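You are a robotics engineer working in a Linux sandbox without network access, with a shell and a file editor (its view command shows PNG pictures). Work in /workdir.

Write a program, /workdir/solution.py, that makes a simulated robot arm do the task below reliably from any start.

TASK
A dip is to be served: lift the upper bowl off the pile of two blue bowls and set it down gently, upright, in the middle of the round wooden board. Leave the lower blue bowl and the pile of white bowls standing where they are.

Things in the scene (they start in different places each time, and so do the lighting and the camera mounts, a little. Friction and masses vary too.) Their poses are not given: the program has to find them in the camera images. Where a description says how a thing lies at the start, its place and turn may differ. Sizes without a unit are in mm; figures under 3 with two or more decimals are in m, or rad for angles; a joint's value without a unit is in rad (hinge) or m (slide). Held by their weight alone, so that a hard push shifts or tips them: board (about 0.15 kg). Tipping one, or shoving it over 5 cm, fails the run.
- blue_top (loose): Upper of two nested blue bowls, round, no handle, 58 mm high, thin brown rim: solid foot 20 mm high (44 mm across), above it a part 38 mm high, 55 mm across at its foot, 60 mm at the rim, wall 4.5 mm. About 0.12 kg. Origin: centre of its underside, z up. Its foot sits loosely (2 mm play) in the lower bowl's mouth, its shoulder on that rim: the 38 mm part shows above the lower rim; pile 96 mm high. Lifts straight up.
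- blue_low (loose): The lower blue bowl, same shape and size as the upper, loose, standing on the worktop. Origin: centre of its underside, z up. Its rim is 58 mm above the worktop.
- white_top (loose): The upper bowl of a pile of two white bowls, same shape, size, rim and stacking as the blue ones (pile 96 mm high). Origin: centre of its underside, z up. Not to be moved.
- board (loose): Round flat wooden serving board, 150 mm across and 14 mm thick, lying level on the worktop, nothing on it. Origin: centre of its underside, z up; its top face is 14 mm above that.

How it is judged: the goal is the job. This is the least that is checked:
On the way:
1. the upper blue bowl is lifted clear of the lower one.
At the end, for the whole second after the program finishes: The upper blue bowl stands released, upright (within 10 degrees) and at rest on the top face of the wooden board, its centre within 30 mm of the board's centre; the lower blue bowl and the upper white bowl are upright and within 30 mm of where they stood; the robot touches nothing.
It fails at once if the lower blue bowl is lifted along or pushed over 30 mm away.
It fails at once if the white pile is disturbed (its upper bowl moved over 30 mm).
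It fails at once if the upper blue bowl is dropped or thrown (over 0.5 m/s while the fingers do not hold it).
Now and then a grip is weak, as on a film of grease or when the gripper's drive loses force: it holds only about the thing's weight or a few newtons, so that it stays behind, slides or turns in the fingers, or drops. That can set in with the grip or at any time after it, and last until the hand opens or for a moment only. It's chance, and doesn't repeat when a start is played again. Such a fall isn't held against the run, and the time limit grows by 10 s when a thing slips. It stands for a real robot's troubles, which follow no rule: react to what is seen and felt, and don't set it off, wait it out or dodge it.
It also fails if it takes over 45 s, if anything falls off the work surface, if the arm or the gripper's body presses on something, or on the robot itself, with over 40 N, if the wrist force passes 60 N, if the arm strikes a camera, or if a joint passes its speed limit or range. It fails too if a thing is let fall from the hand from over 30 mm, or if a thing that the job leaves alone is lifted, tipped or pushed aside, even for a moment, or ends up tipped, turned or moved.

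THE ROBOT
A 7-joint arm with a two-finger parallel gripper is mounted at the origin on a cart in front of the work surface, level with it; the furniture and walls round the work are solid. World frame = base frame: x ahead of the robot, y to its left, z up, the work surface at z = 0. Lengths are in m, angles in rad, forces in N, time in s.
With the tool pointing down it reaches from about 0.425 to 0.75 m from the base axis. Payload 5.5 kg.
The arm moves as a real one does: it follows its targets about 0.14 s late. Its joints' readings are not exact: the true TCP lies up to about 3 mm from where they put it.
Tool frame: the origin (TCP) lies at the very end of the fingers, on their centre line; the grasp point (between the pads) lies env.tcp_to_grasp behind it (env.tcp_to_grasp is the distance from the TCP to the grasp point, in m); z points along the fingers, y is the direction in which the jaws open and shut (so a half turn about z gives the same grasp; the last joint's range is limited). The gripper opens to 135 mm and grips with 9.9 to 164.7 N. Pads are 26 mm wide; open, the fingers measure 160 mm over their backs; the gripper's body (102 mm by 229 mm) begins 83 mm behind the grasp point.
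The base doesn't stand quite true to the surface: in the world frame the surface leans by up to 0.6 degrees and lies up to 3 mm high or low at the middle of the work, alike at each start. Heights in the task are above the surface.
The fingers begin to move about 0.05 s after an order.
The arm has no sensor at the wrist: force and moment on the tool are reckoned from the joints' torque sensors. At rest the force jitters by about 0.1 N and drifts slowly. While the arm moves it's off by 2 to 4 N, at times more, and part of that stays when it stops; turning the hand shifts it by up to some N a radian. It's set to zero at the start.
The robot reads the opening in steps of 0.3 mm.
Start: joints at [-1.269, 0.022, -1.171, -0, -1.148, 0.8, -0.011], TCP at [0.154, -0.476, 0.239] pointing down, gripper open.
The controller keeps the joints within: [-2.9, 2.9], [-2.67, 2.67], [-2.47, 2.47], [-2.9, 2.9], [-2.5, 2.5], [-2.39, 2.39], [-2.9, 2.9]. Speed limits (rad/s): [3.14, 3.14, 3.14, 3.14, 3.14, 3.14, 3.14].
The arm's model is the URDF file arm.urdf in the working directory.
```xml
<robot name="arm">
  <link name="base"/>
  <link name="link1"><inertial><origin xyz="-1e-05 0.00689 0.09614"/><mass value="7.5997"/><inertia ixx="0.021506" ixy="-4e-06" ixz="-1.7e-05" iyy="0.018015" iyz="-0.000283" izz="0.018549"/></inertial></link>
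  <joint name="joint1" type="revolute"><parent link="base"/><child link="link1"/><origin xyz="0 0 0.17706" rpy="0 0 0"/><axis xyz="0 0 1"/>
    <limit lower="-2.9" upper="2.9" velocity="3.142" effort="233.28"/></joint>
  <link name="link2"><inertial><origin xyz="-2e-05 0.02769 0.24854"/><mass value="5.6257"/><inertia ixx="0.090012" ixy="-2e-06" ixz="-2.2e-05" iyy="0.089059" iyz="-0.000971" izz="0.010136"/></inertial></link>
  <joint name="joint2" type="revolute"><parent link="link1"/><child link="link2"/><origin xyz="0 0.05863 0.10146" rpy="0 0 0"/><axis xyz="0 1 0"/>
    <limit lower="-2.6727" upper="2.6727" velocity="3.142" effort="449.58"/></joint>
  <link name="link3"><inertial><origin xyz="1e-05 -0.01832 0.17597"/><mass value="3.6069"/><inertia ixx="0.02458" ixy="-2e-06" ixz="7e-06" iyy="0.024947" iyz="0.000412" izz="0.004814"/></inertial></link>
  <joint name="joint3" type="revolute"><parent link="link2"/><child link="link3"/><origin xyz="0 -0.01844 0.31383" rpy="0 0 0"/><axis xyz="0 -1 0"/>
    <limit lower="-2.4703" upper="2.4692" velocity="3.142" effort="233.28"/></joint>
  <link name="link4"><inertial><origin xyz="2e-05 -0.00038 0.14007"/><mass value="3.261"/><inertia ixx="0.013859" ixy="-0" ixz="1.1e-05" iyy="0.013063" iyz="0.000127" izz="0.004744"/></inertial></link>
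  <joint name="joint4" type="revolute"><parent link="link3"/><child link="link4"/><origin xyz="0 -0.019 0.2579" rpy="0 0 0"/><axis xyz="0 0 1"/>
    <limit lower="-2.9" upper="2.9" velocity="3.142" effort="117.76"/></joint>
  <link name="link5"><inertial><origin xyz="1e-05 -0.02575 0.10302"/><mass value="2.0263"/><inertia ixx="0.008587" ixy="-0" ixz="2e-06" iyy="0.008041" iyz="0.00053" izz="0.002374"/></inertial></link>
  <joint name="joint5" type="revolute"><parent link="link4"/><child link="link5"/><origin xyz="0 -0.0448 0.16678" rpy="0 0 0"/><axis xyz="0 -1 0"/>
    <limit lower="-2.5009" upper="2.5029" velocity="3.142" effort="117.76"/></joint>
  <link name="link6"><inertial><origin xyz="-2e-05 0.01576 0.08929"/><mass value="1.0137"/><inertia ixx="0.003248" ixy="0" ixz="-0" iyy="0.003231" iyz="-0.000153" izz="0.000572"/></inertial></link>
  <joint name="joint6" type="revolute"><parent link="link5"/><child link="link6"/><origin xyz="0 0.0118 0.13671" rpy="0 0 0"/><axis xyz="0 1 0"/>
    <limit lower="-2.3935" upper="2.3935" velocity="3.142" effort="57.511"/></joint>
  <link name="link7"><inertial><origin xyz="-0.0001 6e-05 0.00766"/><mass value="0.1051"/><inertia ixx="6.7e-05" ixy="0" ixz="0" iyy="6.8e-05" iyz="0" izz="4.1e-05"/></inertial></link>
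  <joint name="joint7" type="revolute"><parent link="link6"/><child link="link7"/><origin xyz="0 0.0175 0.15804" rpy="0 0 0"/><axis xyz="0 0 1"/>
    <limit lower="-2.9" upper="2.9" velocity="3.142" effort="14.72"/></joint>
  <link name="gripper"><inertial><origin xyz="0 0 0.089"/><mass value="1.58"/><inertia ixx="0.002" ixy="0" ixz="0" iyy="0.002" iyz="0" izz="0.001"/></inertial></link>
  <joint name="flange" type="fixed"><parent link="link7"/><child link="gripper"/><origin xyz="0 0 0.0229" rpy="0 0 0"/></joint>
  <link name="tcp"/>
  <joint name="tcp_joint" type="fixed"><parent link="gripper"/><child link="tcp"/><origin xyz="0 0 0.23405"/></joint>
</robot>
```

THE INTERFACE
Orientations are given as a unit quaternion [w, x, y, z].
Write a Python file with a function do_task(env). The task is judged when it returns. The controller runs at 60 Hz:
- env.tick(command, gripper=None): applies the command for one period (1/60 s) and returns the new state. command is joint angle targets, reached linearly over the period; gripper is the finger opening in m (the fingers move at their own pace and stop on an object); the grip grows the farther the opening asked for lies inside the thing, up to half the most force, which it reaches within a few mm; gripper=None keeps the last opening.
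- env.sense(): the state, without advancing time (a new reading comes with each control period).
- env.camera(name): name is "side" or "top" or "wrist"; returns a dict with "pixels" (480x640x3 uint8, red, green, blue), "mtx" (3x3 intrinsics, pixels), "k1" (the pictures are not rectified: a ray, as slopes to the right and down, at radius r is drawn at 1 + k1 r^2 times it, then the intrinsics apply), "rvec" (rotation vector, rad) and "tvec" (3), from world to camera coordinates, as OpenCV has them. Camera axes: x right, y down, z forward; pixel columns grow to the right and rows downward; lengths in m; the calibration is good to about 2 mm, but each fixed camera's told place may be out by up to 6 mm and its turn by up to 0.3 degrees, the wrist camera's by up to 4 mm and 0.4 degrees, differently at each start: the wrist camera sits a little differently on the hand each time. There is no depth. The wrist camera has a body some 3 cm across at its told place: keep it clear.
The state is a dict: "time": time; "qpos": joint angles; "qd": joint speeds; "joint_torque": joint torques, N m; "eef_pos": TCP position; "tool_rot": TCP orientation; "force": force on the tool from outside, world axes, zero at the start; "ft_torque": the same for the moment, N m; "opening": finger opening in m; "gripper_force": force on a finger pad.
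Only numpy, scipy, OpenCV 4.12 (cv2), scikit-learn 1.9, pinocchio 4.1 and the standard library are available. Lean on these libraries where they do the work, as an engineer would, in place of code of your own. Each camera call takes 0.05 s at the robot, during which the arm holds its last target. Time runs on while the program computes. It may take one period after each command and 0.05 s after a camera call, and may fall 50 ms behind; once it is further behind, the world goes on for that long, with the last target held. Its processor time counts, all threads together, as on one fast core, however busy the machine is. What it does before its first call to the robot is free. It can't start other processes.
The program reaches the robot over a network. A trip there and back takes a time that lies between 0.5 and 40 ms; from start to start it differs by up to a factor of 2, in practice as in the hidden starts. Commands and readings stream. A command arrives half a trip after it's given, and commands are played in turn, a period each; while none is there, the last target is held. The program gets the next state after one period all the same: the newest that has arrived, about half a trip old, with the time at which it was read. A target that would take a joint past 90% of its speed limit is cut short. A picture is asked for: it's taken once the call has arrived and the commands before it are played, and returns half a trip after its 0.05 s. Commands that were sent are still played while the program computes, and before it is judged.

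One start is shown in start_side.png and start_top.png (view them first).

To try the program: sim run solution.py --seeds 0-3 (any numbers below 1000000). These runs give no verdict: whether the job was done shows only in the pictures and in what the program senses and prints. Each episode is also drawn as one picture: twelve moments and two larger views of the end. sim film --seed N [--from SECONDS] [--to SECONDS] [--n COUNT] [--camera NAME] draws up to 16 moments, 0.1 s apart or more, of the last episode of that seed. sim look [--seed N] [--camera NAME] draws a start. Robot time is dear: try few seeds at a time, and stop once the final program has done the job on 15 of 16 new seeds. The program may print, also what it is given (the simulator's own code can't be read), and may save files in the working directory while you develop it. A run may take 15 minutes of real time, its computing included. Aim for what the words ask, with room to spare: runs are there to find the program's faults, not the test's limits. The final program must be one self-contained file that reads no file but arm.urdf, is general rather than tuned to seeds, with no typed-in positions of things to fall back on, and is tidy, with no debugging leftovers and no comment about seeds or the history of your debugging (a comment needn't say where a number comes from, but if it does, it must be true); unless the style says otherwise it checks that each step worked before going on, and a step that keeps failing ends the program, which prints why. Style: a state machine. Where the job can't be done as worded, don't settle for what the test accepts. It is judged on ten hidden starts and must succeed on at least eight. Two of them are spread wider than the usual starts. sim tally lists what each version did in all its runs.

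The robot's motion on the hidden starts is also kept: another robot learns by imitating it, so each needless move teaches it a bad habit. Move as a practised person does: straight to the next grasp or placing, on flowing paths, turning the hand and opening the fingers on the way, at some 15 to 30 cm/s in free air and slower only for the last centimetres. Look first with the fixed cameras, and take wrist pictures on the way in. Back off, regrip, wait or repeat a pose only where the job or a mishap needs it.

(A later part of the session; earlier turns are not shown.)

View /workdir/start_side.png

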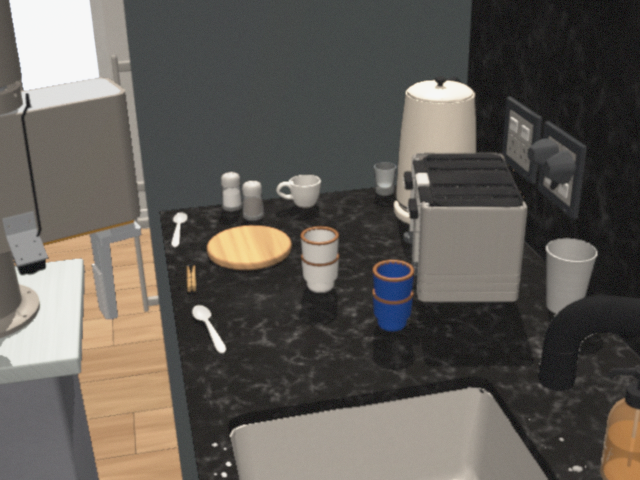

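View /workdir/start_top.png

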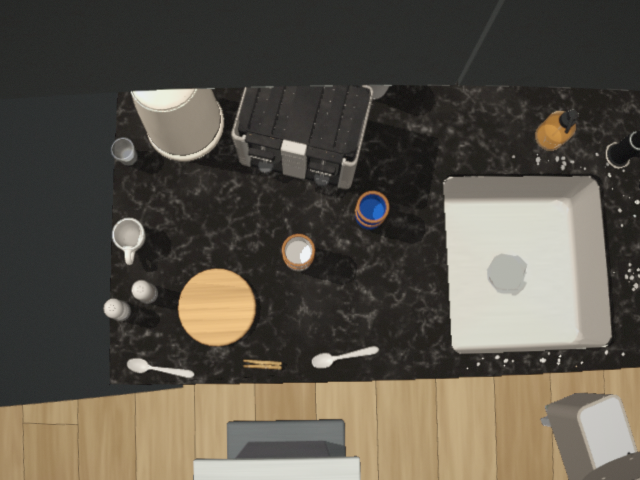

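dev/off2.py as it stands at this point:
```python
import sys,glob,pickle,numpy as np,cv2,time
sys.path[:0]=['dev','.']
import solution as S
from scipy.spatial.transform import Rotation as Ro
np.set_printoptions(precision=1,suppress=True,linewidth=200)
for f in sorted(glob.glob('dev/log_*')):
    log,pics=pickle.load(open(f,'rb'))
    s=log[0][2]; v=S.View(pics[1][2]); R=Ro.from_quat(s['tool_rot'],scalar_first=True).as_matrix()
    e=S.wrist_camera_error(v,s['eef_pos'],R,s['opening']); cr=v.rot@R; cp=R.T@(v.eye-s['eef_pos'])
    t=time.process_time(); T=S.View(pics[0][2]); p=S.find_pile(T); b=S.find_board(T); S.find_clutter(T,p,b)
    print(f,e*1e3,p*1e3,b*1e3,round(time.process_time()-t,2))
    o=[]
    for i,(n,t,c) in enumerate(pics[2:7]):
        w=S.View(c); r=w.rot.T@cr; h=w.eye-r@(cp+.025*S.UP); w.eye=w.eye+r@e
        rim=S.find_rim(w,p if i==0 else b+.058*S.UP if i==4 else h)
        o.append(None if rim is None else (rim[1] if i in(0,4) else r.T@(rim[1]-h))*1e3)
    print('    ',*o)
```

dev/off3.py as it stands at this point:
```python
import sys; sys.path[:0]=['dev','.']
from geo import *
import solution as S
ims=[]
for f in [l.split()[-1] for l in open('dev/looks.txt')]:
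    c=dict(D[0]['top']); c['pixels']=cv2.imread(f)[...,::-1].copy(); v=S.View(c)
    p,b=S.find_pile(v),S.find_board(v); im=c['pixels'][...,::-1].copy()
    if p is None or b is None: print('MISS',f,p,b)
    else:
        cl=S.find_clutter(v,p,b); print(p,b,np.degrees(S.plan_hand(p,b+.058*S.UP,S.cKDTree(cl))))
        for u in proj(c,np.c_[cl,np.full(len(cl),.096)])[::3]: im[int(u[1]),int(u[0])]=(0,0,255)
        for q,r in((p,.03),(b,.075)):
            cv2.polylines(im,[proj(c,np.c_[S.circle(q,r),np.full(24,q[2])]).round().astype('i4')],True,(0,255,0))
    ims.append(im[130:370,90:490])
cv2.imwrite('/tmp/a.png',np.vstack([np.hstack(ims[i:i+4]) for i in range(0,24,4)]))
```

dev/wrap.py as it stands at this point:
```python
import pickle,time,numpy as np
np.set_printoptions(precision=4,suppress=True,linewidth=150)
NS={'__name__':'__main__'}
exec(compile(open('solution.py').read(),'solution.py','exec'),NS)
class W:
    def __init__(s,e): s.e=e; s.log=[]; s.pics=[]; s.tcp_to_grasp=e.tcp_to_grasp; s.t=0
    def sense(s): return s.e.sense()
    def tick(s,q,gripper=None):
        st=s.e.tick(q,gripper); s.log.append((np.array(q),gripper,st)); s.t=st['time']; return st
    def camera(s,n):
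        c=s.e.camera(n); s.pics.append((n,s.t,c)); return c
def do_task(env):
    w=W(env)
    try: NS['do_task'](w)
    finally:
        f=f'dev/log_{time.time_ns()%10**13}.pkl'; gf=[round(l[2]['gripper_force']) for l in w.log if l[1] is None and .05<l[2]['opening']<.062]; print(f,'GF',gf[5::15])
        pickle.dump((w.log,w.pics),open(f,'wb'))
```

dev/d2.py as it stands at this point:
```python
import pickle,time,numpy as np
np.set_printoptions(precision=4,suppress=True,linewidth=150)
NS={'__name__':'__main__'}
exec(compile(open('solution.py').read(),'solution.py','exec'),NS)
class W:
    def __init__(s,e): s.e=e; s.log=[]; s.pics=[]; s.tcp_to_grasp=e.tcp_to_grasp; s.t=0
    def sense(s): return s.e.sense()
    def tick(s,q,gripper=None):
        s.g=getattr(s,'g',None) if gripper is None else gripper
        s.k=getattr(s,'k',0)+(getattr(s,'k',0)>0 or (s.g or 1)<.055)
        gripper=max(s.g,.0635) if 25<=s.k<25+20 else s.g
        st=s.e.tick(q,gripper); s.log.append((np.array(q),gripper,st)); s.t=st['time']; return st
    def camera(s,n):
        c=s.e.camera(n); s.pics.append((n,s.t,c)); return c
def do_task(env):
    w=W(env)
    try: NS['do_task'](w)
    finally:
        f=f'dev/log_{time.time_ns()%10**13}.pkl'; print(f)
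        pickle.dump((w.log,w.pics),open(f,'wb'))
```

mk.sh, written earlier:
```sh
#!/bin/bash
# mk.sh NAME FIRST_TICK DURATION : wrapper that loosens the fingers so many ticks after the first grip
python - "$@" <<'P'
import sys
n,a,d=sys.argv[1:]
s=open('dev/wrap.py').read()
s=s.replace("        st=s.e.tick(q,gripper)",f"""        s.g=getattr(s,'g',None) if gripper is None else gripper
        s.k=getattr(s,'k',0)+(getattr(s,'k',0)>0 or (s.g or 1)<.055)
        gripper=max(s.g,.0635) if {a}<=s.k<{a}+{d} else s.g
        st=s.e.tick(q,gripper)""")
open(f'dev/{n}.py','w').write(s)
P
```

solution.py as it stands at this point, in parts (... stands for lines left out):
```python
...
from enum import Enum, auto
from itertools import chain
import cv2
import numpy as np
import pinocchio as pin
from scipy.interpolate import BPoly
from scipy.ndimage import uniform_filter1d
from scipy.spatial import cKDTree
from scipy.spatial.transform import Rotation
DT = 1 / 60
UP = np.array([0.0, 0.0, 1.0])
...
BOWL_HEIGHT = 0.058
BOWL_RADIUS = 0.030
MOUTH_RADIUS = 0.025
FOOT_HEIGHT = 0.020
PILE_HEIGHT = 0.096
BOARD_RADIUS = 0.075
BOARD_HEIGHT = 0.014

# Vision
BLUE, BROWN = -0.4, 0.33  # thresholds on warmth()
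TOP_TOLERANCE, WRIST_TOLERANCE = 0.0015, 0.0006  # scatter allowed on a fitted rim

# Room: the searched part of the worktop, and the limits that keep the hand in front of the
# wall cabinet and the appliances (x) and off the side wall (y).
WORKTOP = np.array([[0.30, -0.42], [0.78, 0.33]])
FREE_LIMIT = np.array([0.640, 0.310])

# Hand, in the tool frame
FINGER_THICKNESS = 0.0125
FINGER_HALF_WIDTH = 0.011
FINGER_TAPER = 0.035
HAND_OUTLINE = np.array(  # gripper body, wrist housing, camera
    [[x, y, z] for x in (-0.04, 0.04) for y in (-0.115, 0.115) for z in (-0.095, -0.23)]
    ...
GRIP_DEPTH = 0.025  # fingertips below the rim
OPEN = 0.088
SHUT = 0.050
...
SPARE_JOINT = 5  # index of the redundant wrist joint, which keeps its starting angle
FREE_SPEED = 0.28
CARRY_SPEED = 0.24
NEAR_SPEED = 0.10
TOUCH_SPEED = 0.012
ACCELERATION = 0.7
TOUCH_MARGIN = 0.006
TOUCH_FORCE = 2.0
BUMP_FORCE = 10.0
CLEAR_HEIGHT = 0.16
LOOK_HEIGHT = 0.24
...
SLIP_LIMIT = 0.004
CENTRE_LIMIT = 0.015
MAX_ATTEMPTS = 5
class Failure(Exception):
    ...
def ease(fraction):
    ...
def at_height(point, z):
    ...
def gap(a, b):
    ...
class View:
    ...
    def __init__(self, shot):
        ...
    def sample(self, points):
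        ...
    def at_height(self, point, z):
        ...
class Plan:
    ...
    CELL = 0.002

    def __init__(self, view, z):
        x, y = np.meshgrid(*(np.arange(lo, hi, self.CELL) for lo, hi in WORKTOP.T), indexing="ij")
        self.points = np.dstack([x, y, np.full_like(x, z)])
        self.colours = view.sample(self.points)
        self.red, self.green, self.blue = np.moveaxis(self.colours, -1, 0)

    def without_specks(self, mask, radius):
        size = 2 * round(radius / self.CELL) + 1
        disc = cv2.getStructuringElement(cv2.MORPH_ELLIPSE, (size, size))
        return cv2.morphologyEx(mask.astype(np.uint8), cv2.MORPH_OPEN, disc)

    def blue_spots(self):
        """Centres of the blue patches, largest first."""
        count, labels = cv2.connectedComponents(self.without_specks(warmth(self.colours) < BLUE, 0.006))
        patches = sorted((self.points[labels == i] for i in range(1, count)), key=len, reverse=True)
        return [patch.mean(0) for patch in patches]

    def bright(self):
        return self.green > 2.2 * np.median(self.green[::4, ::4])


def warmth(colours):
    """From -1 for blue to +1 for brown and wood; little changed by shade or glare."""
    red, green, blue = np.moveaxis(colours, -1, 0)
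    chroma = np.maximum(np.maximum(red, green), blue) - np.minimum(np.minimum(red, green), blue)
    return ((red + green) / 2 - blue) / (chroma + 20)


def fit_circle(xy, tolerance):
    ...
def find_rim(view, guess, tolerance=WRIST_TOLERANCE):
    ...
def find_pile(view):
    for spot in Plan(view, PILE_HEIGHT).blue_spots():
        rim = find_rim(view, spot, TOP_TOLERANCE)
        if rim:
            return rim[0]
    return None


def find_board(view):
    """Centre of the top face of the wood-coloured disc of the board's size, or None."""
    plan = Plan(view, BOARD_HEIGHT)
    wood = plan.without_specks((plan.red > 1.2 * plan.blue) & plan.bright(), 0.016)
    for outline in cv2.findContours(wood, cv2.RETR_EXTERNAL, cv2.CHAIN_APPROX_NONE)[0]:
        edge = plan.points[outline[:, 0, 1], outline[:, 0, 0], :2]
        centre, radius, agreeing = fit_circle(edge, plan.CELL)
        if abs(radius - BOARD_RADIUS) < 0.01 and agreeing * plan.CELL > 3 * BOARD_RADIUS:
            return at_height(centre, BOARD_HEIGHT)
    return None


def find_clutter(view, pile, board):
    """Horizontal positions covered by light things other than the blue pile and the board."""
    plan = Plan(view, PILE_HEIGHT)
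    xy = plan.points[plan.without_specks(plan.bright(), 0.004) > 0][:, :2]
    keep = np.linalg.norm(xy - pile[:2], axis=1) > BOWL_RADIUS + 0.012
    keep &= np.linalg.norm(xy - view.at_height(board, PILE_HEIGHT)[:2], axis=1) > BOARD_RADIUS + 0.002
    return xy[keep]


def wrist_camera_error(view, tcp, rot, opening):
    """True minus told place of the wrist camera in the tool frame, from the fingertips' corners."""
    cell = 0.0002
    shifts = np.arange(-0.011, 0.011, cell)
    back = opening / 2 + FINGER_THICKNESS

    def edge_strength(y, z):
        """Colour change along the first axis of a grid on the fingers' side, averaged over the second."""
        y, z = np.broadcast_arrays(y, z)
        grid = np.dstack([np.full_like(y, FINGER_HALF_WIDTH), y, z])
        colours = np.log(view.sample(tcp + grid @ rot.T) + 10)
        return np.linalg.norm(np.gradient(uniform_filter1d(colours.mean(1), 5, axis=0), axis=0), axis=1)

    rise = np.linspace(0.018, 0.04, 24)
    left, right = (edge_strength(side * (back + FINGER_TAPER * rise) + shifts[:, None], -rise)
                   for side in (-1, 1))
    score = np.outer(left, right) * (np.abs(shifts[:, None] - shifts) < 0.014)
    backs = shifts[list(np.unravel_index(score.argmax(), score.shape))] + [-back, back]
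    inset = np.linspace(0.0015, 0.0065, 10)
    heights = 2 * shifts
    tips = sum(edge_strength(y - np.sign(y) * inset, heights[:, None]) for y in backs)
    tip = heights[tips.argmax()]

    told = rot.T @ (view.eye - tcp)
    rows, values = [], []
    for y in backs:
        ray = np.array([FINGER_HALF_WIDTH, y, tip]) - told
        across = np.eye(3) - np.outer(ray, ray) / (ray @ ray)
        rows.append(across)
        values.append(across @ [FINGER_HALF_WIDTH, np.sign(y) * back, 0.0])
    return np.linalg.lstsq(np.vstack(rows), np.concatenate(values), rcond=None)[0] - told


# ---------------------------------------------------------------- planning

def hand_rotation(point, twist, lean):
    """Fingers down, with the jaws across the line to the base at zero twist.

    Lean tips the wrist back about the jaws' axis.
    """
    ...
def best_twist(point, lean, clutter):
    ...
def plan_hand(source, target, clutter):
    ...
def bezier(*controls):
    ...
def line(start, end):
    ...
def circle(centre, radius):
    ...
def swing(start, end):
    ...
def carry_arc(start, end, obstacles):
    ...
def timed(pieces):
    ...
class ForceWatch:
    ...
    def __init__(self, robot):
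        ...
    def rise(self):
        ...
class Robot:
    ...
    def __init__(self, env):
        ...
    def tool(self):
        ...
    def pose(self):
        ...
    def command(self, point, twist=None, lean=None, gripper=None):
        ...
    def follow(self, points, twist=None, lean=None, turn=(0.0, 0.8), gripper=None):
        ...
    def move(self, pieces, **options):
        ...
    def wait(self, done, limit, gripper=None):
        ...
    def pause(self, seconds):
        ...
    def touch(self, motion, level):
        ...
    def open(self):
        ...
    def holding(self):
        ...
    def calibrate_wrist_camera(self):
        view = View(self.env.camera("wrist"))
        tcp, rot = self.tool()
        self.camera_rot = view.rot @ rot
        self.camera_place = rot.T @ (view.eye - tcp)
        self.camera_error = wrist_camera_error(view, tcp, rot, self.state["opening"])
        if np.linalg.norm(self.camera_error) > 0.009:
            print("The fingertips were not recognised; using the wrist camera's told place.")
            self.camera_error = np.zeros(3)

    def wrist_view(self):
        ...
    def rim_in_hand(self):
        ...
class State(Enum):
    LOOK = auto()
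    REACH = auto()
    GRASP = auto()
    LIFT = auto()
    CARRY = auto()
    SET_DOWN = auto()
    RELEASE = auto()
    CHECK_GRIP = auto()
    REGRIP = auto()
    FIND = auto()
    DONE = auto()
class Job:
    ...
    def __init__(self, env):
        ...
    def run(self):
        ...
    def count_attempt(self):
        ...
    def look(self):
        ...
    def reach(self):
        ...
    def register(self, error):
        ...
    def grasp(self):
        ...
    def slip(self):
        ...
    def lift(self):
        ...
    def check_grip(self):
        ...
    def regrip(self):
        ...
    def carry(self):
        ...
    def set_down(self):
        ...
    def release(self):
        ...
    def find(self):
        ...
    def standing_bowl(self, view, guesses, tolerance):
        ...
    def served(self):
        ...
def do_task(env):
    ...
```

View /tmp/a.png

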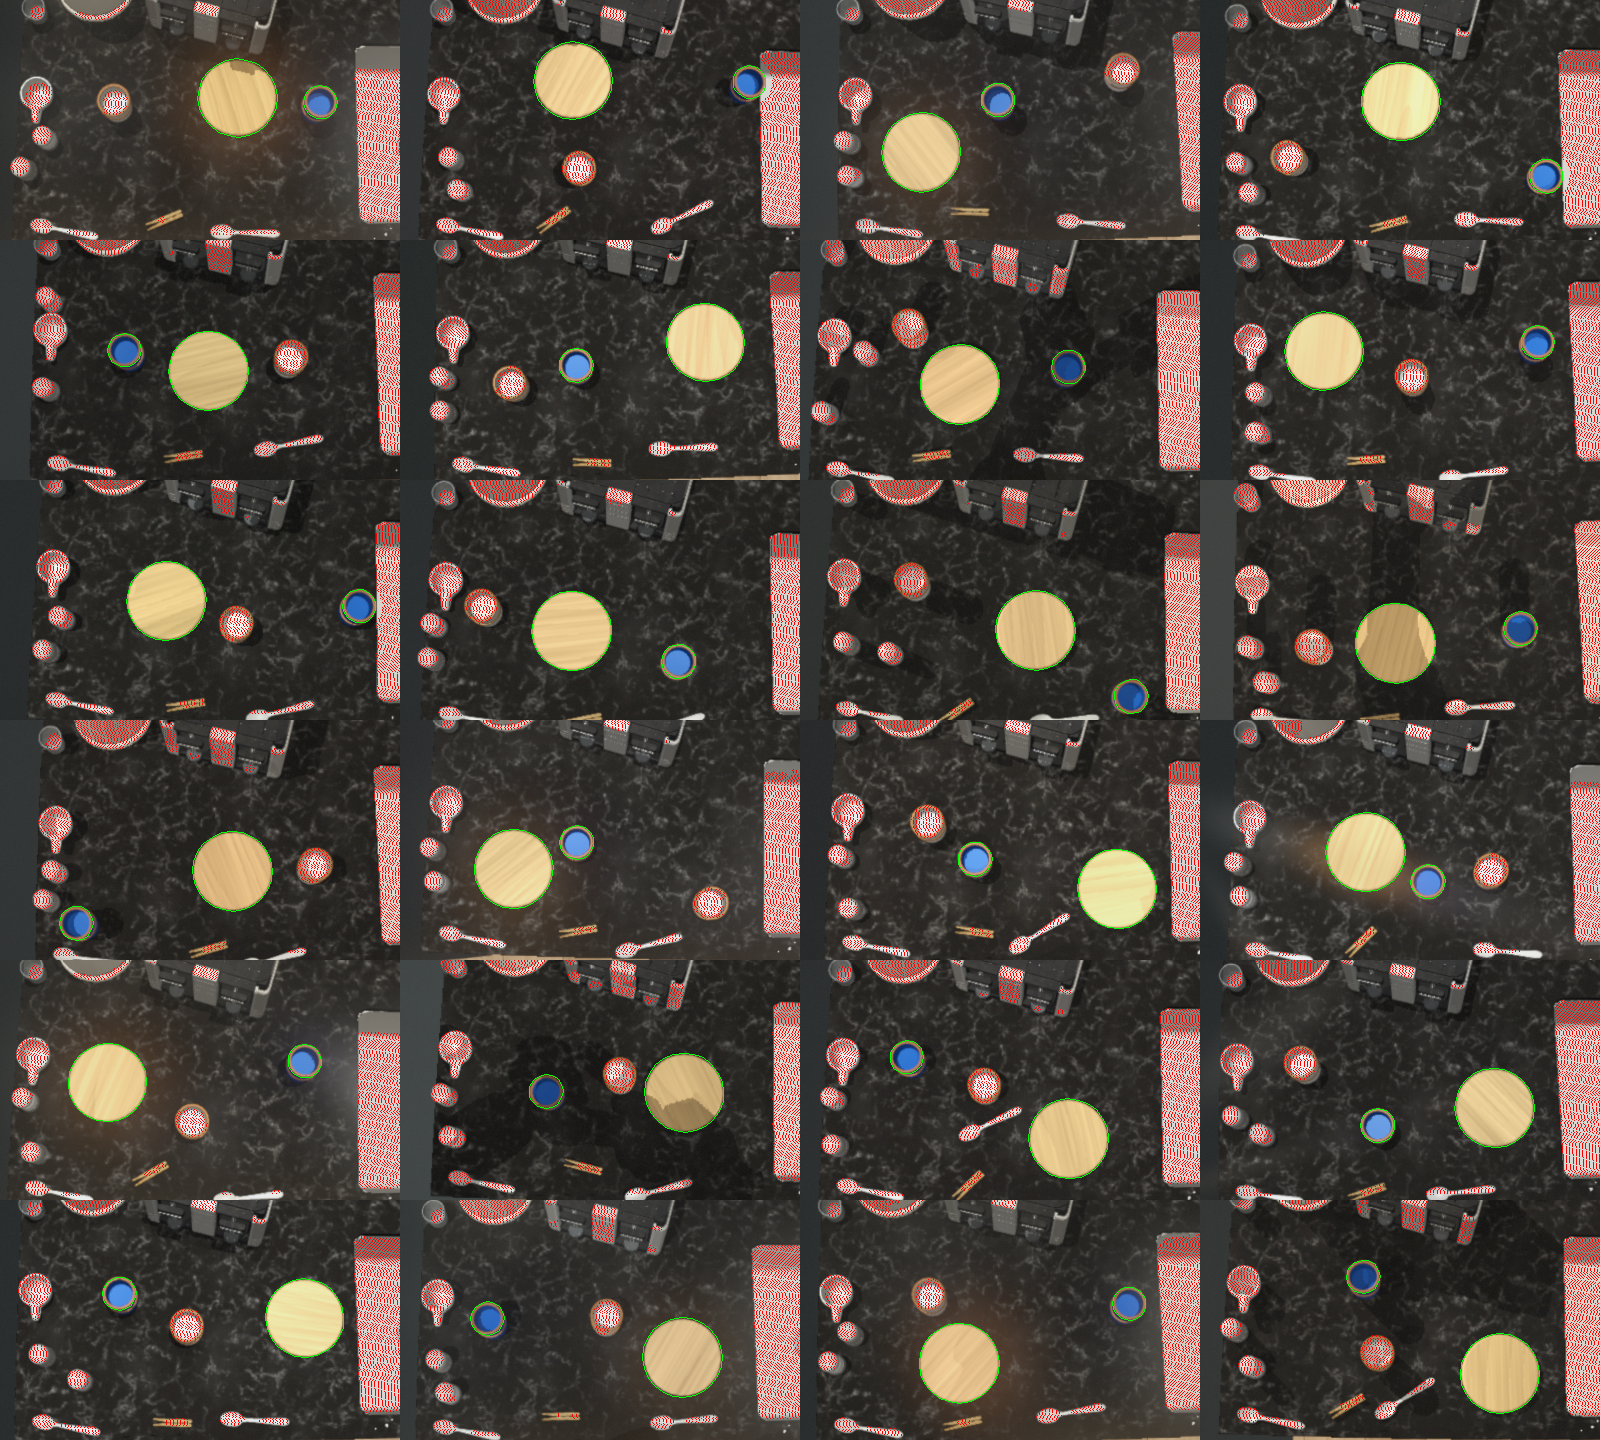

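```bash
cd /workdir; python - <<'E'
import sys,pickle,numpy as np,cv2
sys.path[:0]=['dev','.']
import solution as S
v=S.View(pickle.load(open('dev/log_8815805536863.pkl','rb'))[1][0][2])
p=S.Plan(v,.014); w=p.without_specks((p.red>1.2*p.blue)&p.bright(),.016)
for o in cv2.findContours(w,cv2.RETR_EXTERNAL,cv2.CHAIN_APPROX_NONE)[0]:
    e=p.points[o[:,0,1],o[:,0,0],:2]; print(len(e),S.fit_circle(e,.002))
cv2.imwrite('/tmp/a.png',cv2.resize(np.hstack([p.colours[...,::-1].astype('u1'),np.dstack([w*255]*3)]),None,fx=2,fy=2))
E
```

View /tmp/a.png

```text
226 (array([ 0.43997418, -0.07188042]), np.float64(0.06670023215625824), 90)
```

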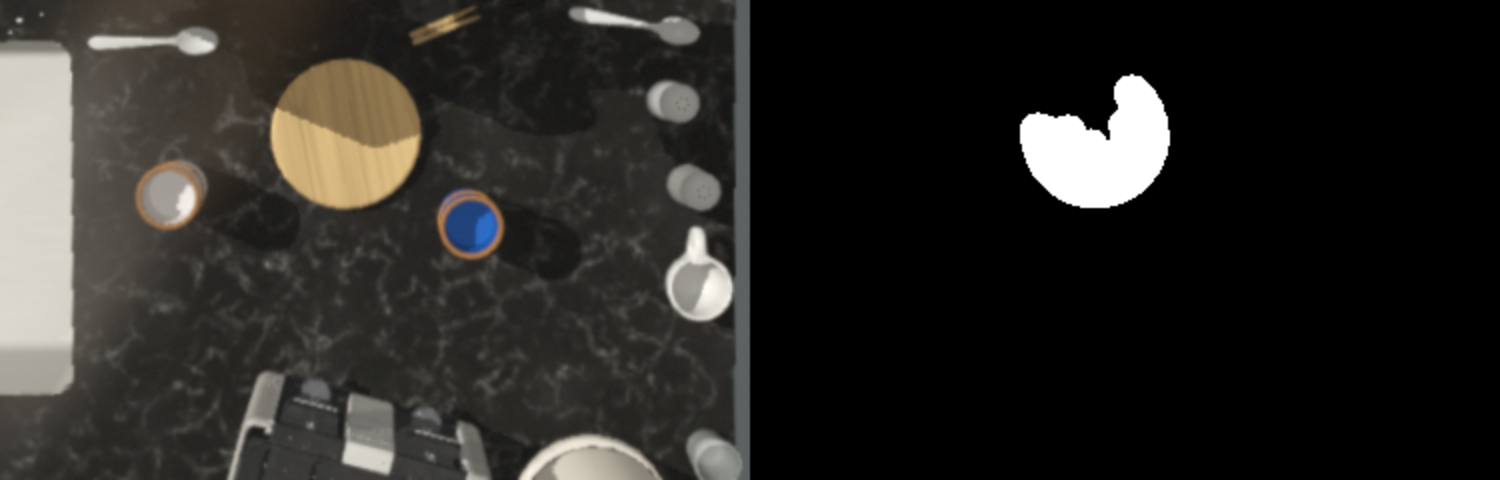

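```bash
cd /workdir; python - <<'E'
s=open('solution.py').read()
def rep(a,b):
    global s
    assert s.count(a)>=1,a
    s=s.replace(a,b)
def block(a,b,new):
    global s
    i=s.index(a); j=s.index(b,i); s=s[:i]+new+s[j:]
rep("[[0.30, -0.42], [0.78, 0.33]]","[[0.28, -0.46], [0.74, 0.33]]")
rep('''        self.red, self.green, self.blue = np.moveaxis(self.colours, -1, 0)
''','')
block("    def without_specks","    def blue_spots",'''    def disc(self, radius):
        size = 2 * round(radius / self.CELL) + 1
        return cv2.getStructuringElement(cv2.MORPH_ELLIPSE, (size, size))

    def without_specks(self, mask, radius):
        return cv2.morphologyEx(mask.astype(np.uint8), cv2.MORPH_OPEN, self.disc(radius))

''')
block("\n    def bright(self)","\n\ndef warmth","")
block("def find_board","def wrist_camera_error",'''def find_board(view):
    """Centre of the top face of the wood-coloured disc of the board's size, or None.

    Shadow and glare shift the wood's colour, so the best circle over several thresholds is taken.
    """
    plan = Plan(view, BOARD_HEIGHT)
    yellowness = plan.colours[..., :2].min(-1) - plan.colours[..., 2]
    board, most = None, 3 * BOARD_RADIUS / plan.CELL
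    for threshold in (14, 20, 28, 38, 50):
        wood = plan.without_specks(yellowness > threshold, 0.012)
        for outline in cv2.findContours(wood, cv2.RETR_EXTERNAL, cv2.CHAIN_APPROX_NONE)[0]:
            centre, radius, agreeing = fit_circle(plan.points[outline[:, 0, 1], outline[:, 0, 0], :2], plan.CELL)
            if abs(radius - BOARD_RADIUS) < 0.01 and agreeing > most:
                board, most = at_height(centre, BOARD_HEIGHT), agreeing
    return board


def find_clutter(view, pile, board):
    """Horizontal positions covered by light things other than the blue pile, the board and the sink."""
    plan = Plan(view, PILE_HEIGHT)
    green = plan.colours[..., 1]
    light = green > np.median(green[::4, ::4]) + 45
    light &= np.linalg.norm(plan.points - pile, axis=-1) > BOWL_RADIUS + 0.012
    light &= np.linalg.norm(plan.points - view.at_height(board, PILE_HEIGHT), axis=-1) > BOARD_RADIUS + 0.002
    broad = cv2.distanceTransform(light.astype(np.uint8), cv2.DIST_L2, 5) * plan.CELL > 0.045
    light &= cv2.distanceTransform((~broad).astype(np.uint8), cv2.DIST_L2, 5) * plan.CELL > 0.06
    return plan.points[cv2.dilate(plan.without_specks(light, 0.006), plan.disc(0.004)) > 0][:, :2]


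''')
open('solution.py','w').write(s)
E
python dev/off2.py | grep dev/ | tail -22; python dev/off3.py
```

View /tmp/a.png

```text
dev/log_8240383188604.pkl [ 2.4 -1.2 -2.3] [517.5 100.5  96. ] [ 520.6 -209.3   14. ] 0.13
dev/log_8273004322917.pkl [-0.4 -0.   1. ] [ 573.2 -153.    96. ] [516.  174.1  14. ] 0.14
dev/log_8283020493594.pkl [-0.6 -2.2  1.4] [ 601.6 -139.4   96. ] [500.8  41.3  14. ] 0.14
dev/log_8288452040612.pkl [0.3 0.7 0.5] [533.6 131.4  96. ] [492.8 -50.7  14. ] 0.12
dev/log_8306258085708.pkl [-1.1 -2.6 -0.1] [ 544.  -148.4   96. ] [480.8 162.3  14. ] 0.08
dev/log_8532212696015.pkl [-0.4 -0.   1. ] [ 573.2 -153.    96. ] [516.  174.1  14. ] 0.09
dev/log_8548641127828.pkl [ 2.4 -1.2 -2.3] [517.5 100.5  96. ] [ 520.6 -209.3   14. ] 0.08
dev/log_8604098064837.pkl [-4.  -1.6 -1.9] [ 437.1 -242.    96. ] [ 539.1 -136.5   14. ] 0.07
dev/log_8614793297364.pkl [0.3 0.7 0.5] [533.6 131.4  96. ] [492.8 -50.7  14. ] 0.07
dev/log_8669779066518.pkl [-1.1 -2.6 -0.1] [ 544.  -148.4   96. ] [480.8 162.3  14. ] 0.07
dev/log_8766899174137.pkl [ 1.7  1.7 -4.2] [ 477.5 -194.7   96. ] [547.1  79.5  14. ] 0.09
dev/log_8768425414651.pkl [-2.2 -0.3  1.9] [ 471.8 -117.1   96. ] [509.8 134.6  14. ] 0.16
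dev/log_8769291441760.pkl [-0.9 -2.9  0.2] [ 467.1 -153.7   96. ] [551.3 173.   14. ] 0.11
dev/log_8771166651117.pkl [ 2.6 -2.1 -2.4] [430.7 194.4  96. ] [434.3 -94.4  14. ] 0.08
dev/log_8784780168131.pkl [ 0.8 -1.8 -0.3] [591.7  19.4  96. ] [430.8  82.7  14. ] 0.13
dev/log_8789389319525.pkl [-1.2  3.1  1.7] [424.7 201.8  96. ] [521.7 -86.3  14. ] 0.15
dev/log_8790725223429.pkl [-3.5  0.2  2.5] [423.4  86.6  96. ] [504.7 -36.5  14. ] 0.15
dev/log_8810438736857.pkl [ 1.8 -1.1  0.8] [461.2 215.4  96. ] [493.4 -86.3  14. ] 0.16
dev/log_8814533347276.pkl [-0.1  1.7 -1.4] [528.2 -24.3  96. ] [505.9 169.2  14. ] 0.15
dev/log_8815805536863.pkl [-0.8 -1.1  0.3] [514.5  45.1  96. ] [433.3 -75.3  14. ] 0.15
dev/log_8822941131688.pkl [ 1.6 -0.1  1.3] [ 480.8 -164.4   96. ] [543.4 105.3  14. ] 0.16
dev/log_8845731969650.pkl [-2.2 -1.1 -0. ] [ 615.7 -174.9   96. ] [476.4 105.6  14. ] 0.14
[ 0.5305 -0.2371  0.096 ] [ 0.5538 -0.0923  0.014 ] [0. 0. 0.]
[ 0.5659 -0.2913  0.096 ] [0.5903 0.0304 0.014 ] [10.  0.  0.]
[ 0.5382 -0.0187  0.096 ] [0.4547 0.1289 0.014 ] [0. 0. 0.]
[ 0.3972 -0.2781  0.096 ] [ 0.549  -0.0219  0.014 ] [0. 0. 0.]
[0.5223 0.1121 0.096 ] [ 0.4932 -0.0359  0.014 ] [0. 0. 0.]
[0.4936 0.0204 0.096 ] [ 0.5441 -0.2208  0.014 ] [0. 0. 0.]
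[ 0.4878 -0.1427  0.096 ] [0.469  0.0561 0.014 ] [0. 0. 0.]
[ 0.5297 -0.2683  0.096 ] [0.5334 0.1238 0.014 ] [0. 0. 0.]
[ 0.486  -0.3055  0.096 ] [0.5136 0.0436 0.014 ] [0. 0. 0.]
[ 0.391  -0.1582  0.096 ] [0.4562 0.0341 0.014 ] [0. 0. 0.]
[ 0.3269 -0.2492  0.096 ] [ 0.455  -0.0857  0.014 ] [0. 0. 0.]
[ 0.4473 -0.2341  0.096 ] [ 0.4326 -0.0101  0.014 ] [0. 0. 0.]
[0.3581 0.1986 0.096 ] [ 0.4535 -0.0806  0.014 ] [85.  0.  0.]
[0.4984 0.0194 0.096 ] [0.4618 0.1442 0.014 ] [0. 0. 0.]
[0.469  0.0228 0.096 ] [ 0.417  -0.2386  0.014 ] [5. 0. 0.]
[ 0.4275 -0.0698  0.096 ] [0.4914 0.0451 0.014 ] [-20.   0.   0.]
[ 0.5326 -0.2087  0.096 ] [0.5117 0.1555 0.014 ] [0. 0. 0.]
[0.4834 0.0737 0.096 ] [ 0.4868 -0.1786  0.014 ] [0. 0. 0.]
[0.5466 0.1443 0.096 ] [ 0.4003 -0.1467  0.014 ] [10.  0.  0.]
[0.4224 0.0185 0.096 ] [ 0.4573 -0.1973  0.014 ] [0. 0. 0.]
[0.5525 0.1216 0.096 ] [ 0.5136 -0.2183  0.014 ] [0. 0. 0.]
[0.5085 0.1789 0.096 ] [ 0.4399 -0.1741  0.014 ] [10.  0.  0.]
[ 0.5276 -0.2528  0.096 ] [0.4331 0.0569 0.014 ] [0. 0. 0.]
[0.5814 0.0427 0.096 ] [ 0.4088 -0.2061  0.014 ] [0. 0. 0.]
```

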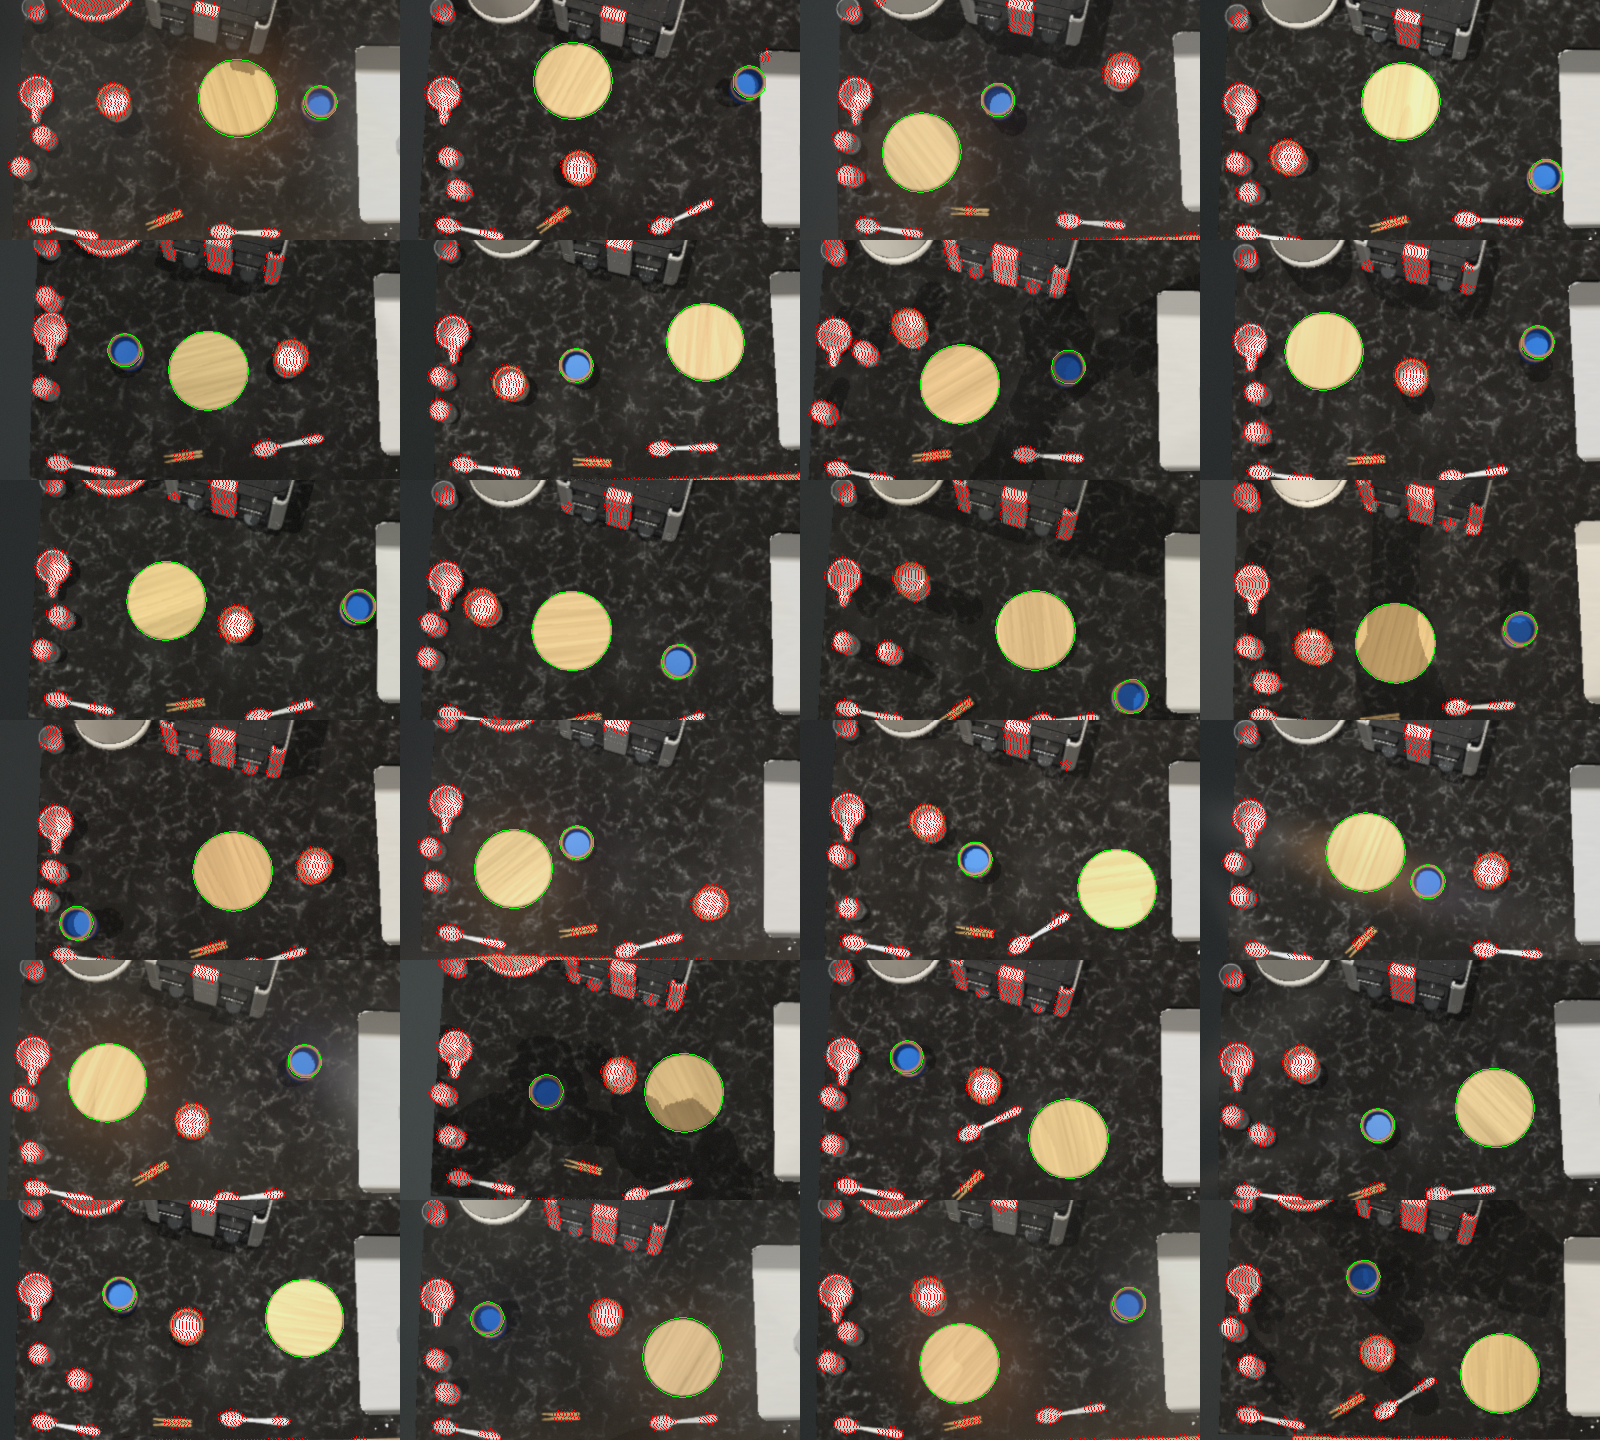

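```bash
cd /workdir; dev/mk.sh d2 22 22; dev/mk.sh d3 22 12; (sim run dev/wrap.py --seeds 112,110,101; sim run dev/d2.py --seeds 106; sim run dev/d3.py --seeds 117) | sed 's/(forces.*)://'
```

```text
seed 112: ran (9.94 s)
  peaks  {'wrist_N': 14.45, 'joint_speed': 0.51}
  printed:
     0.00 s  LOOK
     0.00 s  REACH
     4.15 s  GRASP
     4.51 s  LIFT
     4.99 s  CARRY
     6.37 s  SET_DOWN
     7.54 s  RELEASE
    The bowl stands on the board, 0 mm from its middle.
    dev/log_9340668735763.pkl GF [82, 82, 82, 82, 82, 82, 82, 82, 82, 82, 82, 82]
seed 110: ran (7.89 s)
  peaks  {'wrist_N': 11.63, 'joint_speed': 0.21}
  printed:
     0.00 s  LOOK
    The fingertips were not recognised; using the wrist camera's told place.
     0.00 s  REACH
     2.52 s  GRASP
     2.86 s  LIFT
     3.34 s  CARRY
     4.38 s  SET_DOWN
     5.52 s  RELEASE
    The bowl stands on the board, 1 mm from its middle.
    dev/log_9334498493722.pkl GF [82, 82, 82, 82, 82, 82, 82, 82, 82, 82]
seed 101: ran (9.09 s)
  peaks  {'wrist_N': 5.14, 'joint_speed': 0.21}
  printed:
     0.00 s  LOOK
     0.00 s  REACH
     3.22 s  GRASP
     3.58 s  LIFT
     4.06 s  CARRY
     5.60 s  SET_DOWN
     6.68 s  RELEASE
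    The bowl stands on the board, 1 mm from its middle.
    dev/log_9340081617153.pkl GF [82, 82, 82, 82, 82, 82, 82, 82, 82, 82, 82, 82]
seed 101 drawn, picture: /workdir/pics/film_35_101.png
seed 110 drawn, picture: /workdir/pics/film_35_110.png
seed 112 drawn, picture: /workdir/pics/film_35_112.png
3 run
seed 106: ran (11.13 s)
  peaks  {'wrist_N': 11.06, 'joint_speed': 0.18}
  printed:
     0.00 s  LOOK
    The fingertips were not recognised; using the wrist camera's told place.
     0.00 s  REACH
     3.16 s  GRASP
     3.52 s  LIFT
    The bowl has not come up with the fingers.
     4.00 s  CHECK_GRIP
     5.12 s  REGRIP
     5.85 s  GRASP
     6.20 s  LIFT
     6.70 s  CARRY
     7.67 s  SET_DOWN
     8.78 s  RELEASE
    The bowl stands on the board, 1 mm from its middle.
    dev/log_9392535053040.pkl GF []
seed 106 drawn, picture: /workdir/pics/film_36_106.png
1 run
seed 117: ran (10.14 s)
  peaks  {'wrist_N': 13.75, 'joint_speed': 0.21}
  printed:
     0.00 s  LOOK
     0.00 s  REACH
     3.85 s  GRASP
     4.19 s  LIFT
    The bowl has not come up with the fingers.
     4.67 s  CHECK_GRIP
     4.91 s  LIFT
     5.17 s  CARRY
     6.68 s  SET_DOWN
     7.77 s  RELEASE
    The bowl stands on the board, 1 mm from its middle.
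    dev/log_9439173577661.pkl GF []
seed 117 drawn, picture: /workdir/pics/film_37_117.png
1 run
```

```bash
cd /workdir; python - <<'E'
import sys,pickle,numpy as np,cv2
sys.path[:0]=['dev','.']
import solution as S
from scipy.spatial.transform import Rotation as Ro
rows=[]
for f in ('9334498493722','9392535053040'):
    log,pics=pickle.load(open(f'dev/log_{f}.pkl','rb'))
    s=log[0][2]; v=S.View(pics[1][2]); R=Ro.from_quat(s['tool_rot'],scalar_first=True).as_matrix()
    y,z=np.meshgrid(np.arange(-.1,.1,.000125),np.arange(.022,-.04,-.000125))
    im=v.sample(s['eef_pos']+np.dstack([y*0+.011,y,z])@R.T).astype('u1')[...,::-1].copy()
    for k in (-.08,.08): im[:,int((k+.1)/.000125)]=(0,255,0)
    im[176]=(0,255,0); rows.append(im)
    print(S.wrist_camera_error(v,s['eef_pos'],R,s['opening']))
cv2.imwrite('/tmp/a.png',np.vstack(rows))
E
```

View /tmp/a.png

```text
[ 0.00694796  0.00504459 -0.00977889]
[ 0.00413514 -0.00638948 -0.01359262]
```

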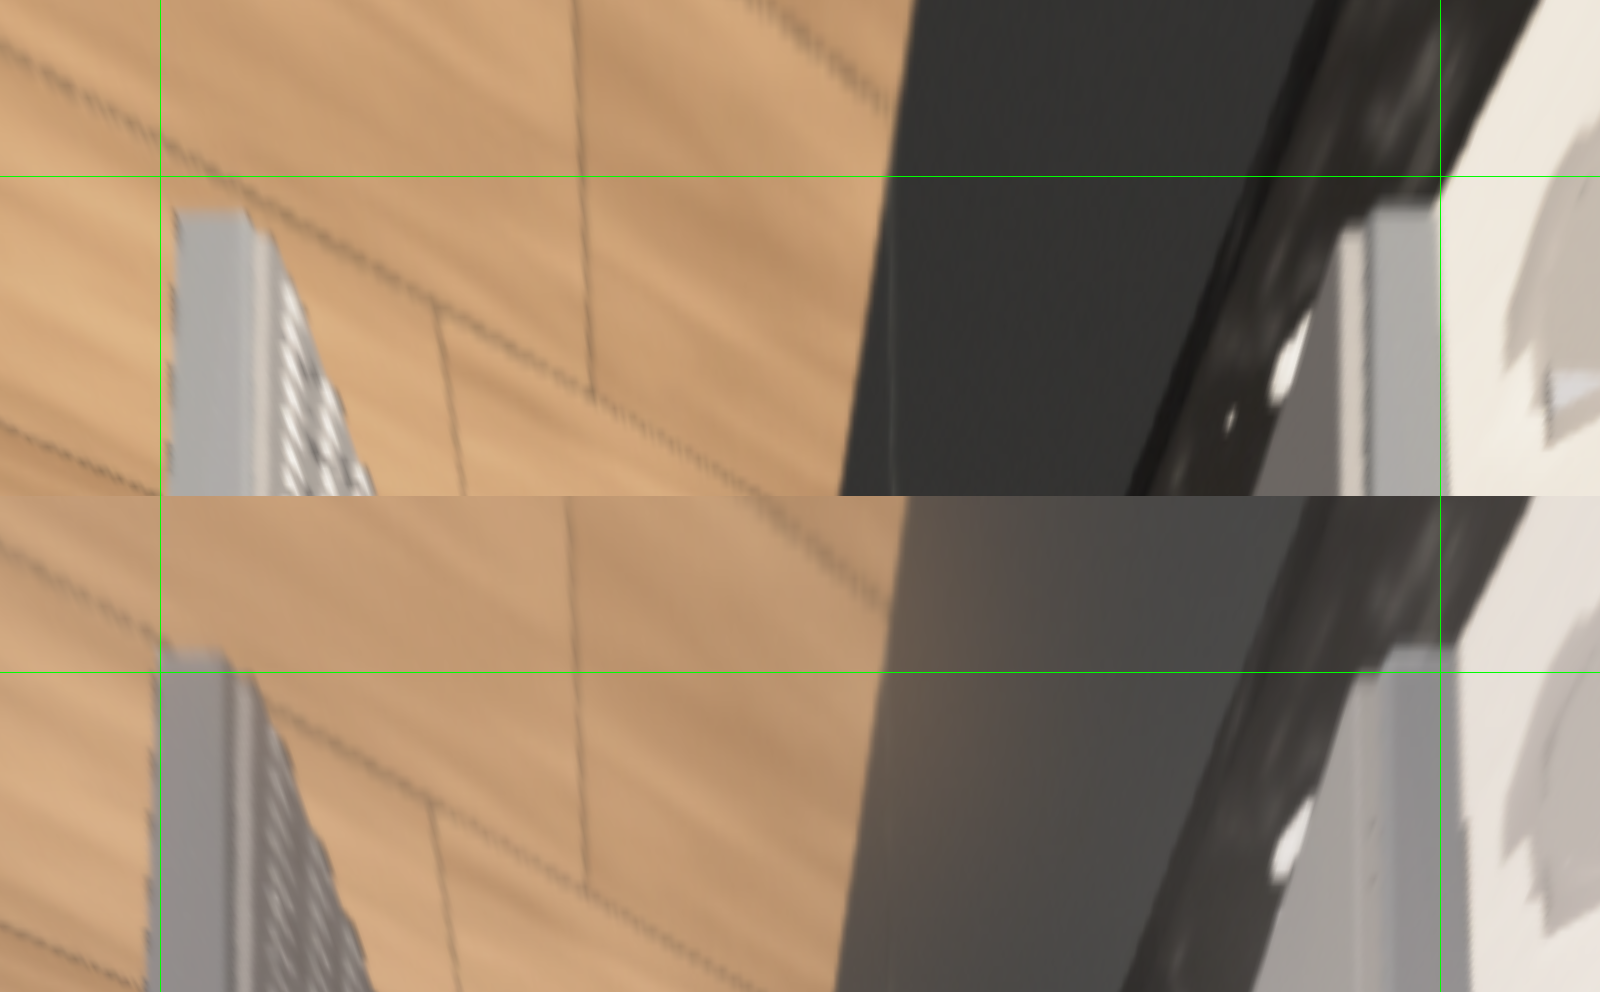

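```bash
cd /workdir; cp solution.py dev/old.py; python - <<'E'
s=open('solution.py').read()
def rep(a,b):
    global s
    assert s.count(a)>=1,a
    s=s.replace(a,b)
def block(a,b,new):
    global s
    i=s.index(a); j=s.index(b,i); s=s[:i]+new+s[j:]
block("def wrist_camera_error","# ---------------------------------------------------------------- planning",'''def wrist_camera_error(view, tcp, rot, opening):
    """True minus told place of the wrist camera in the tool frame, or None if it cannot be told.

    It is the shift that best lays the fingers' backs and tips on edges in the picture.
    """
    back = opening / 2 + FINGER_THICKNESS
    rises, insets = np.linspace(0.003, 0.036, 10), np.linspace(0.0015, 0.0065, 4)
    edges = []
    for side in (-1, 1):
        edges.append(([[FINGER_HALF_WIDTH, side * (back + FINGER_TAPER * r), -r] for r in rises], [0, 1, 0]))
        edges.append(([[FINGER_HALF_WIDTH, side * (back - i), 0.0] for i in insets], [1, 0, 0]))

    def contrast(errors, points, across):
        before, after = (np.log(view.sample(tcp + (points + step - errors[:, None]) @ rot.T) + 10).mean(1)
                         for step in (-across, across))
        return np.linalg.norm(after - before, axis=1)

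    best = np.zeros(3)
    for radius, cell, width in ((0.007, 0.001, 0.001), (0.0016, 0.0002, 0.0005)):
        grid = np.mgrid[(slice(-radius, radius + cell / 2, cell),) * 3].reshape(3, -1).T
        errors = best + grid[np.linalg.norm(grid, axis=1) <= radius]
        contrasts = np.array([contrast(errors, np.array(p), width * np.array(n)) for p, n in edges])
        choice = np.log(contrasts + 0.03).sum(0).argmax()
        best = errors[choice]
    return best if contrasts[::2, choice].min() > 0.08 else None


''')
rep("if np.linalg.norm(self.camera_error) > 0.009:","if self.camera_error is None:")
open('solution.py','w').write(s)
E
python - <<'E'
import sys,pickle,glob,time,numpy as np
sys.path[:0]=['dev','.']
import solution as S, old
from scipy.spatial.transform import Rotation as Ro
np.set_printoptions(precision=1,suppress=True,linewidth=200)
for f in sorted(glob.glob('dev/log_*')):
    log,pics=pickle.load(open(f,'rb'))
    s=log[0][2]; v=S.View(pics[1][2]); R=Ro.from_quat(s['tool_rot'],scalar_first=True).as_matrix()
    t=time.process_time(); e=S.wrist_camera_error(v,s['eef_pos'],R,s['opening']); t=time.process_time()-t
    cr=v.rot@R; cp=R.T@(v.eye-s['eef_pos'])
    w=S.View(pics[3][2]); r=w.rot.T@cr; h=w.eye-r@(cp+.025*S.UP); w.eye=w.eye+r@e
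    print(f[8:],e*1e3,old.wrist_camera_error(v,s['eef_pos'],R,s['opening'])*1e3,'seat',r.T@(S.find_rim(w,h)[1]-h)*1e3,round(t,3))
E
```

```text
8065149672958.pkl [0.8 1.8 0.4] [1.  1.7 0.4] seat [-1.2 -0.1 -2.1] 0.038
8067520330671.pkl [ 1.6 -1.8 -0.8] [ 1.6 -2.1 -1.1] seat [ 1.8  0.1 -1.5] 0.033
8230784773465.pkl [-3.6 -1.6 -2.4] [-4.  -1.6 -1.9] seat [-2.6  0.1 -0.2] 0.032
8230862547497.pkl [-1.  -0.8  1. ] [-1.  -0.9  0.8] seat [ 0.5  0.1 -1. ] 0.032
8236182766707.pkl [-1.2 -1.2 -4.6] [-1.6 -1.2 -3. ] seat [ 1.  -0.3 -3.5] 0.064
8240383188604.pkl [ 2.2 -1.2 -1.8] [ 2.4 -1.2 -2.3] seat [ 1.3  0.3 -0.2] 0.033
8273004322917.pkl [-0.2 -0.2 -0.4] [-0.4 -0.   1. ] seat [ 0.7 -0.4 -1. ] 0.033
8283020493594.pkl [-0.4 -2.   1.4] [-0.6 -2.2  1.4] seat [-1.4 -0.2  0.8] 0.033
8288452040612.pkl [0.2 0.8 0.8] [0.3 0.7 0.5] seat [ 0.8  0.3 -0.6] 0.033
8306258085708.pkl [-0.8 -2.4 -0.6] [-1.1 -2.6 -0.1] seat [ 0.8  0.1 -0.5] 0.033
8532212696015.pkl [-0.2 -0.2 -0.4] [-0.4 -0.   1. ] seat [-0.  -0.4  0.6] 0.031
8548641127828.pkl [ 2.2 -1.2 -1.8] [ 2.4 -1.2 -2.3] seat [ 0.   0.3 -0. ] 0.033
8604098064837.pkl [-3.6 -1.6 -2.4] [-4.  -1.6 -1.9] seat [0.7 0.2 1.1] 0.032
8614793297364.pkl [0.2 0.8 0.8] [0.3 0.7 0.5] seat [-0.2  0.4  1.9] 0.034
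8669779066518.pkl [-0.8 -2.4 -0.6] [-1.1 -2.6 -0.1] seat [-0.3  0.1 -0.3] 0.033
8766899174137.pkl [ 1.6  1.6 -3. ] [ 1.7  1.7 -4.2] seat [ 0.7 -0.2  0.9] 0.033
8768425414651.pkl [-2.  -0.2  1.4] [-2.2 -0.3  1.9] seat [0.8 0.2 0.6] 0.033
8769291441760.pkl [-0.8 -3.  -0.4] [-0.9 -2.9  0.2] seat [ 0.1 -0.  -1.2] 0.033
8771166651117.pkl [ 2.4 -2.  -2.4] [ 2.6 -2.1 -2.4] seat [ 1.   0.3 -0.4] 0.032
8784780168131.pkl [ 1.  -1.6 -0.8] [ 0.8 -1.8 -0.3] seat [-0.6  0.   1. ] 0.032
8789389319525.pkl [-1.2  3.   2. ] [-1.2  3.1  1.7] seat [ 1.6  0.1 -0.3] 0.032
8790725223429.pkl [-3.2  0.   1.6] [-3.5  0.2  2.5] seat [0.2 0.2 0. ] 0.033
8810438736857.pkl [ 1.6 -1.   1.2] [ 1.8 -1.1  0.8] seat [ 1.   0.4 -0.8] 0.036
8814533347276.pkl [ 0.   1.8 -1.4] [-0.1  1.7 -1.4] seat [-0.4  0.5  0.3] 0.033
8815805536863.pkl [-0.8 -1.   0.8] [-0.8 -1.1  0.3] seat [ 0.6 -0.   0.9] 0.033
8822941131688.pkl [1.6 0.  1.2] [ 1.6 -0.1  1.3] seat [0.8 0.2 1. ] 0.033
8845731969650.pkl [-2.  -1.2 -0.4] [-2.2 -1.1 -0. ] seat [-0.4 -0.  -0.4] 0.033
9334498493722.pkl [ 1.2 -1.   0.8] [ 6.9  5.  -9.8] seat [ 1.5 -0.2 -0.1] 0.033
9340081617153.pkl [ 1.2 -1.4 -0.2] [ 1.2 -1.5 -0.1] seat [-2.7 -0.2  4.9] 0.033
9340668735763.pkl [-1.4 -3.4 -0.4] [-1.6 -3.4 -1. ] seat [ 1.4 -0.3 -1.7] 0.032
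9392535053040.pkl [-1.4 -1.   0.8] [  4.1  -6.4 -13.6] seat [-1.   0.1  0.7] 0.032
9439173577661.pkl [-2.4 -1.  -4. ] [-2.7 -1.  -3.5] seat [-0.   0.   1.1] 0.032
```

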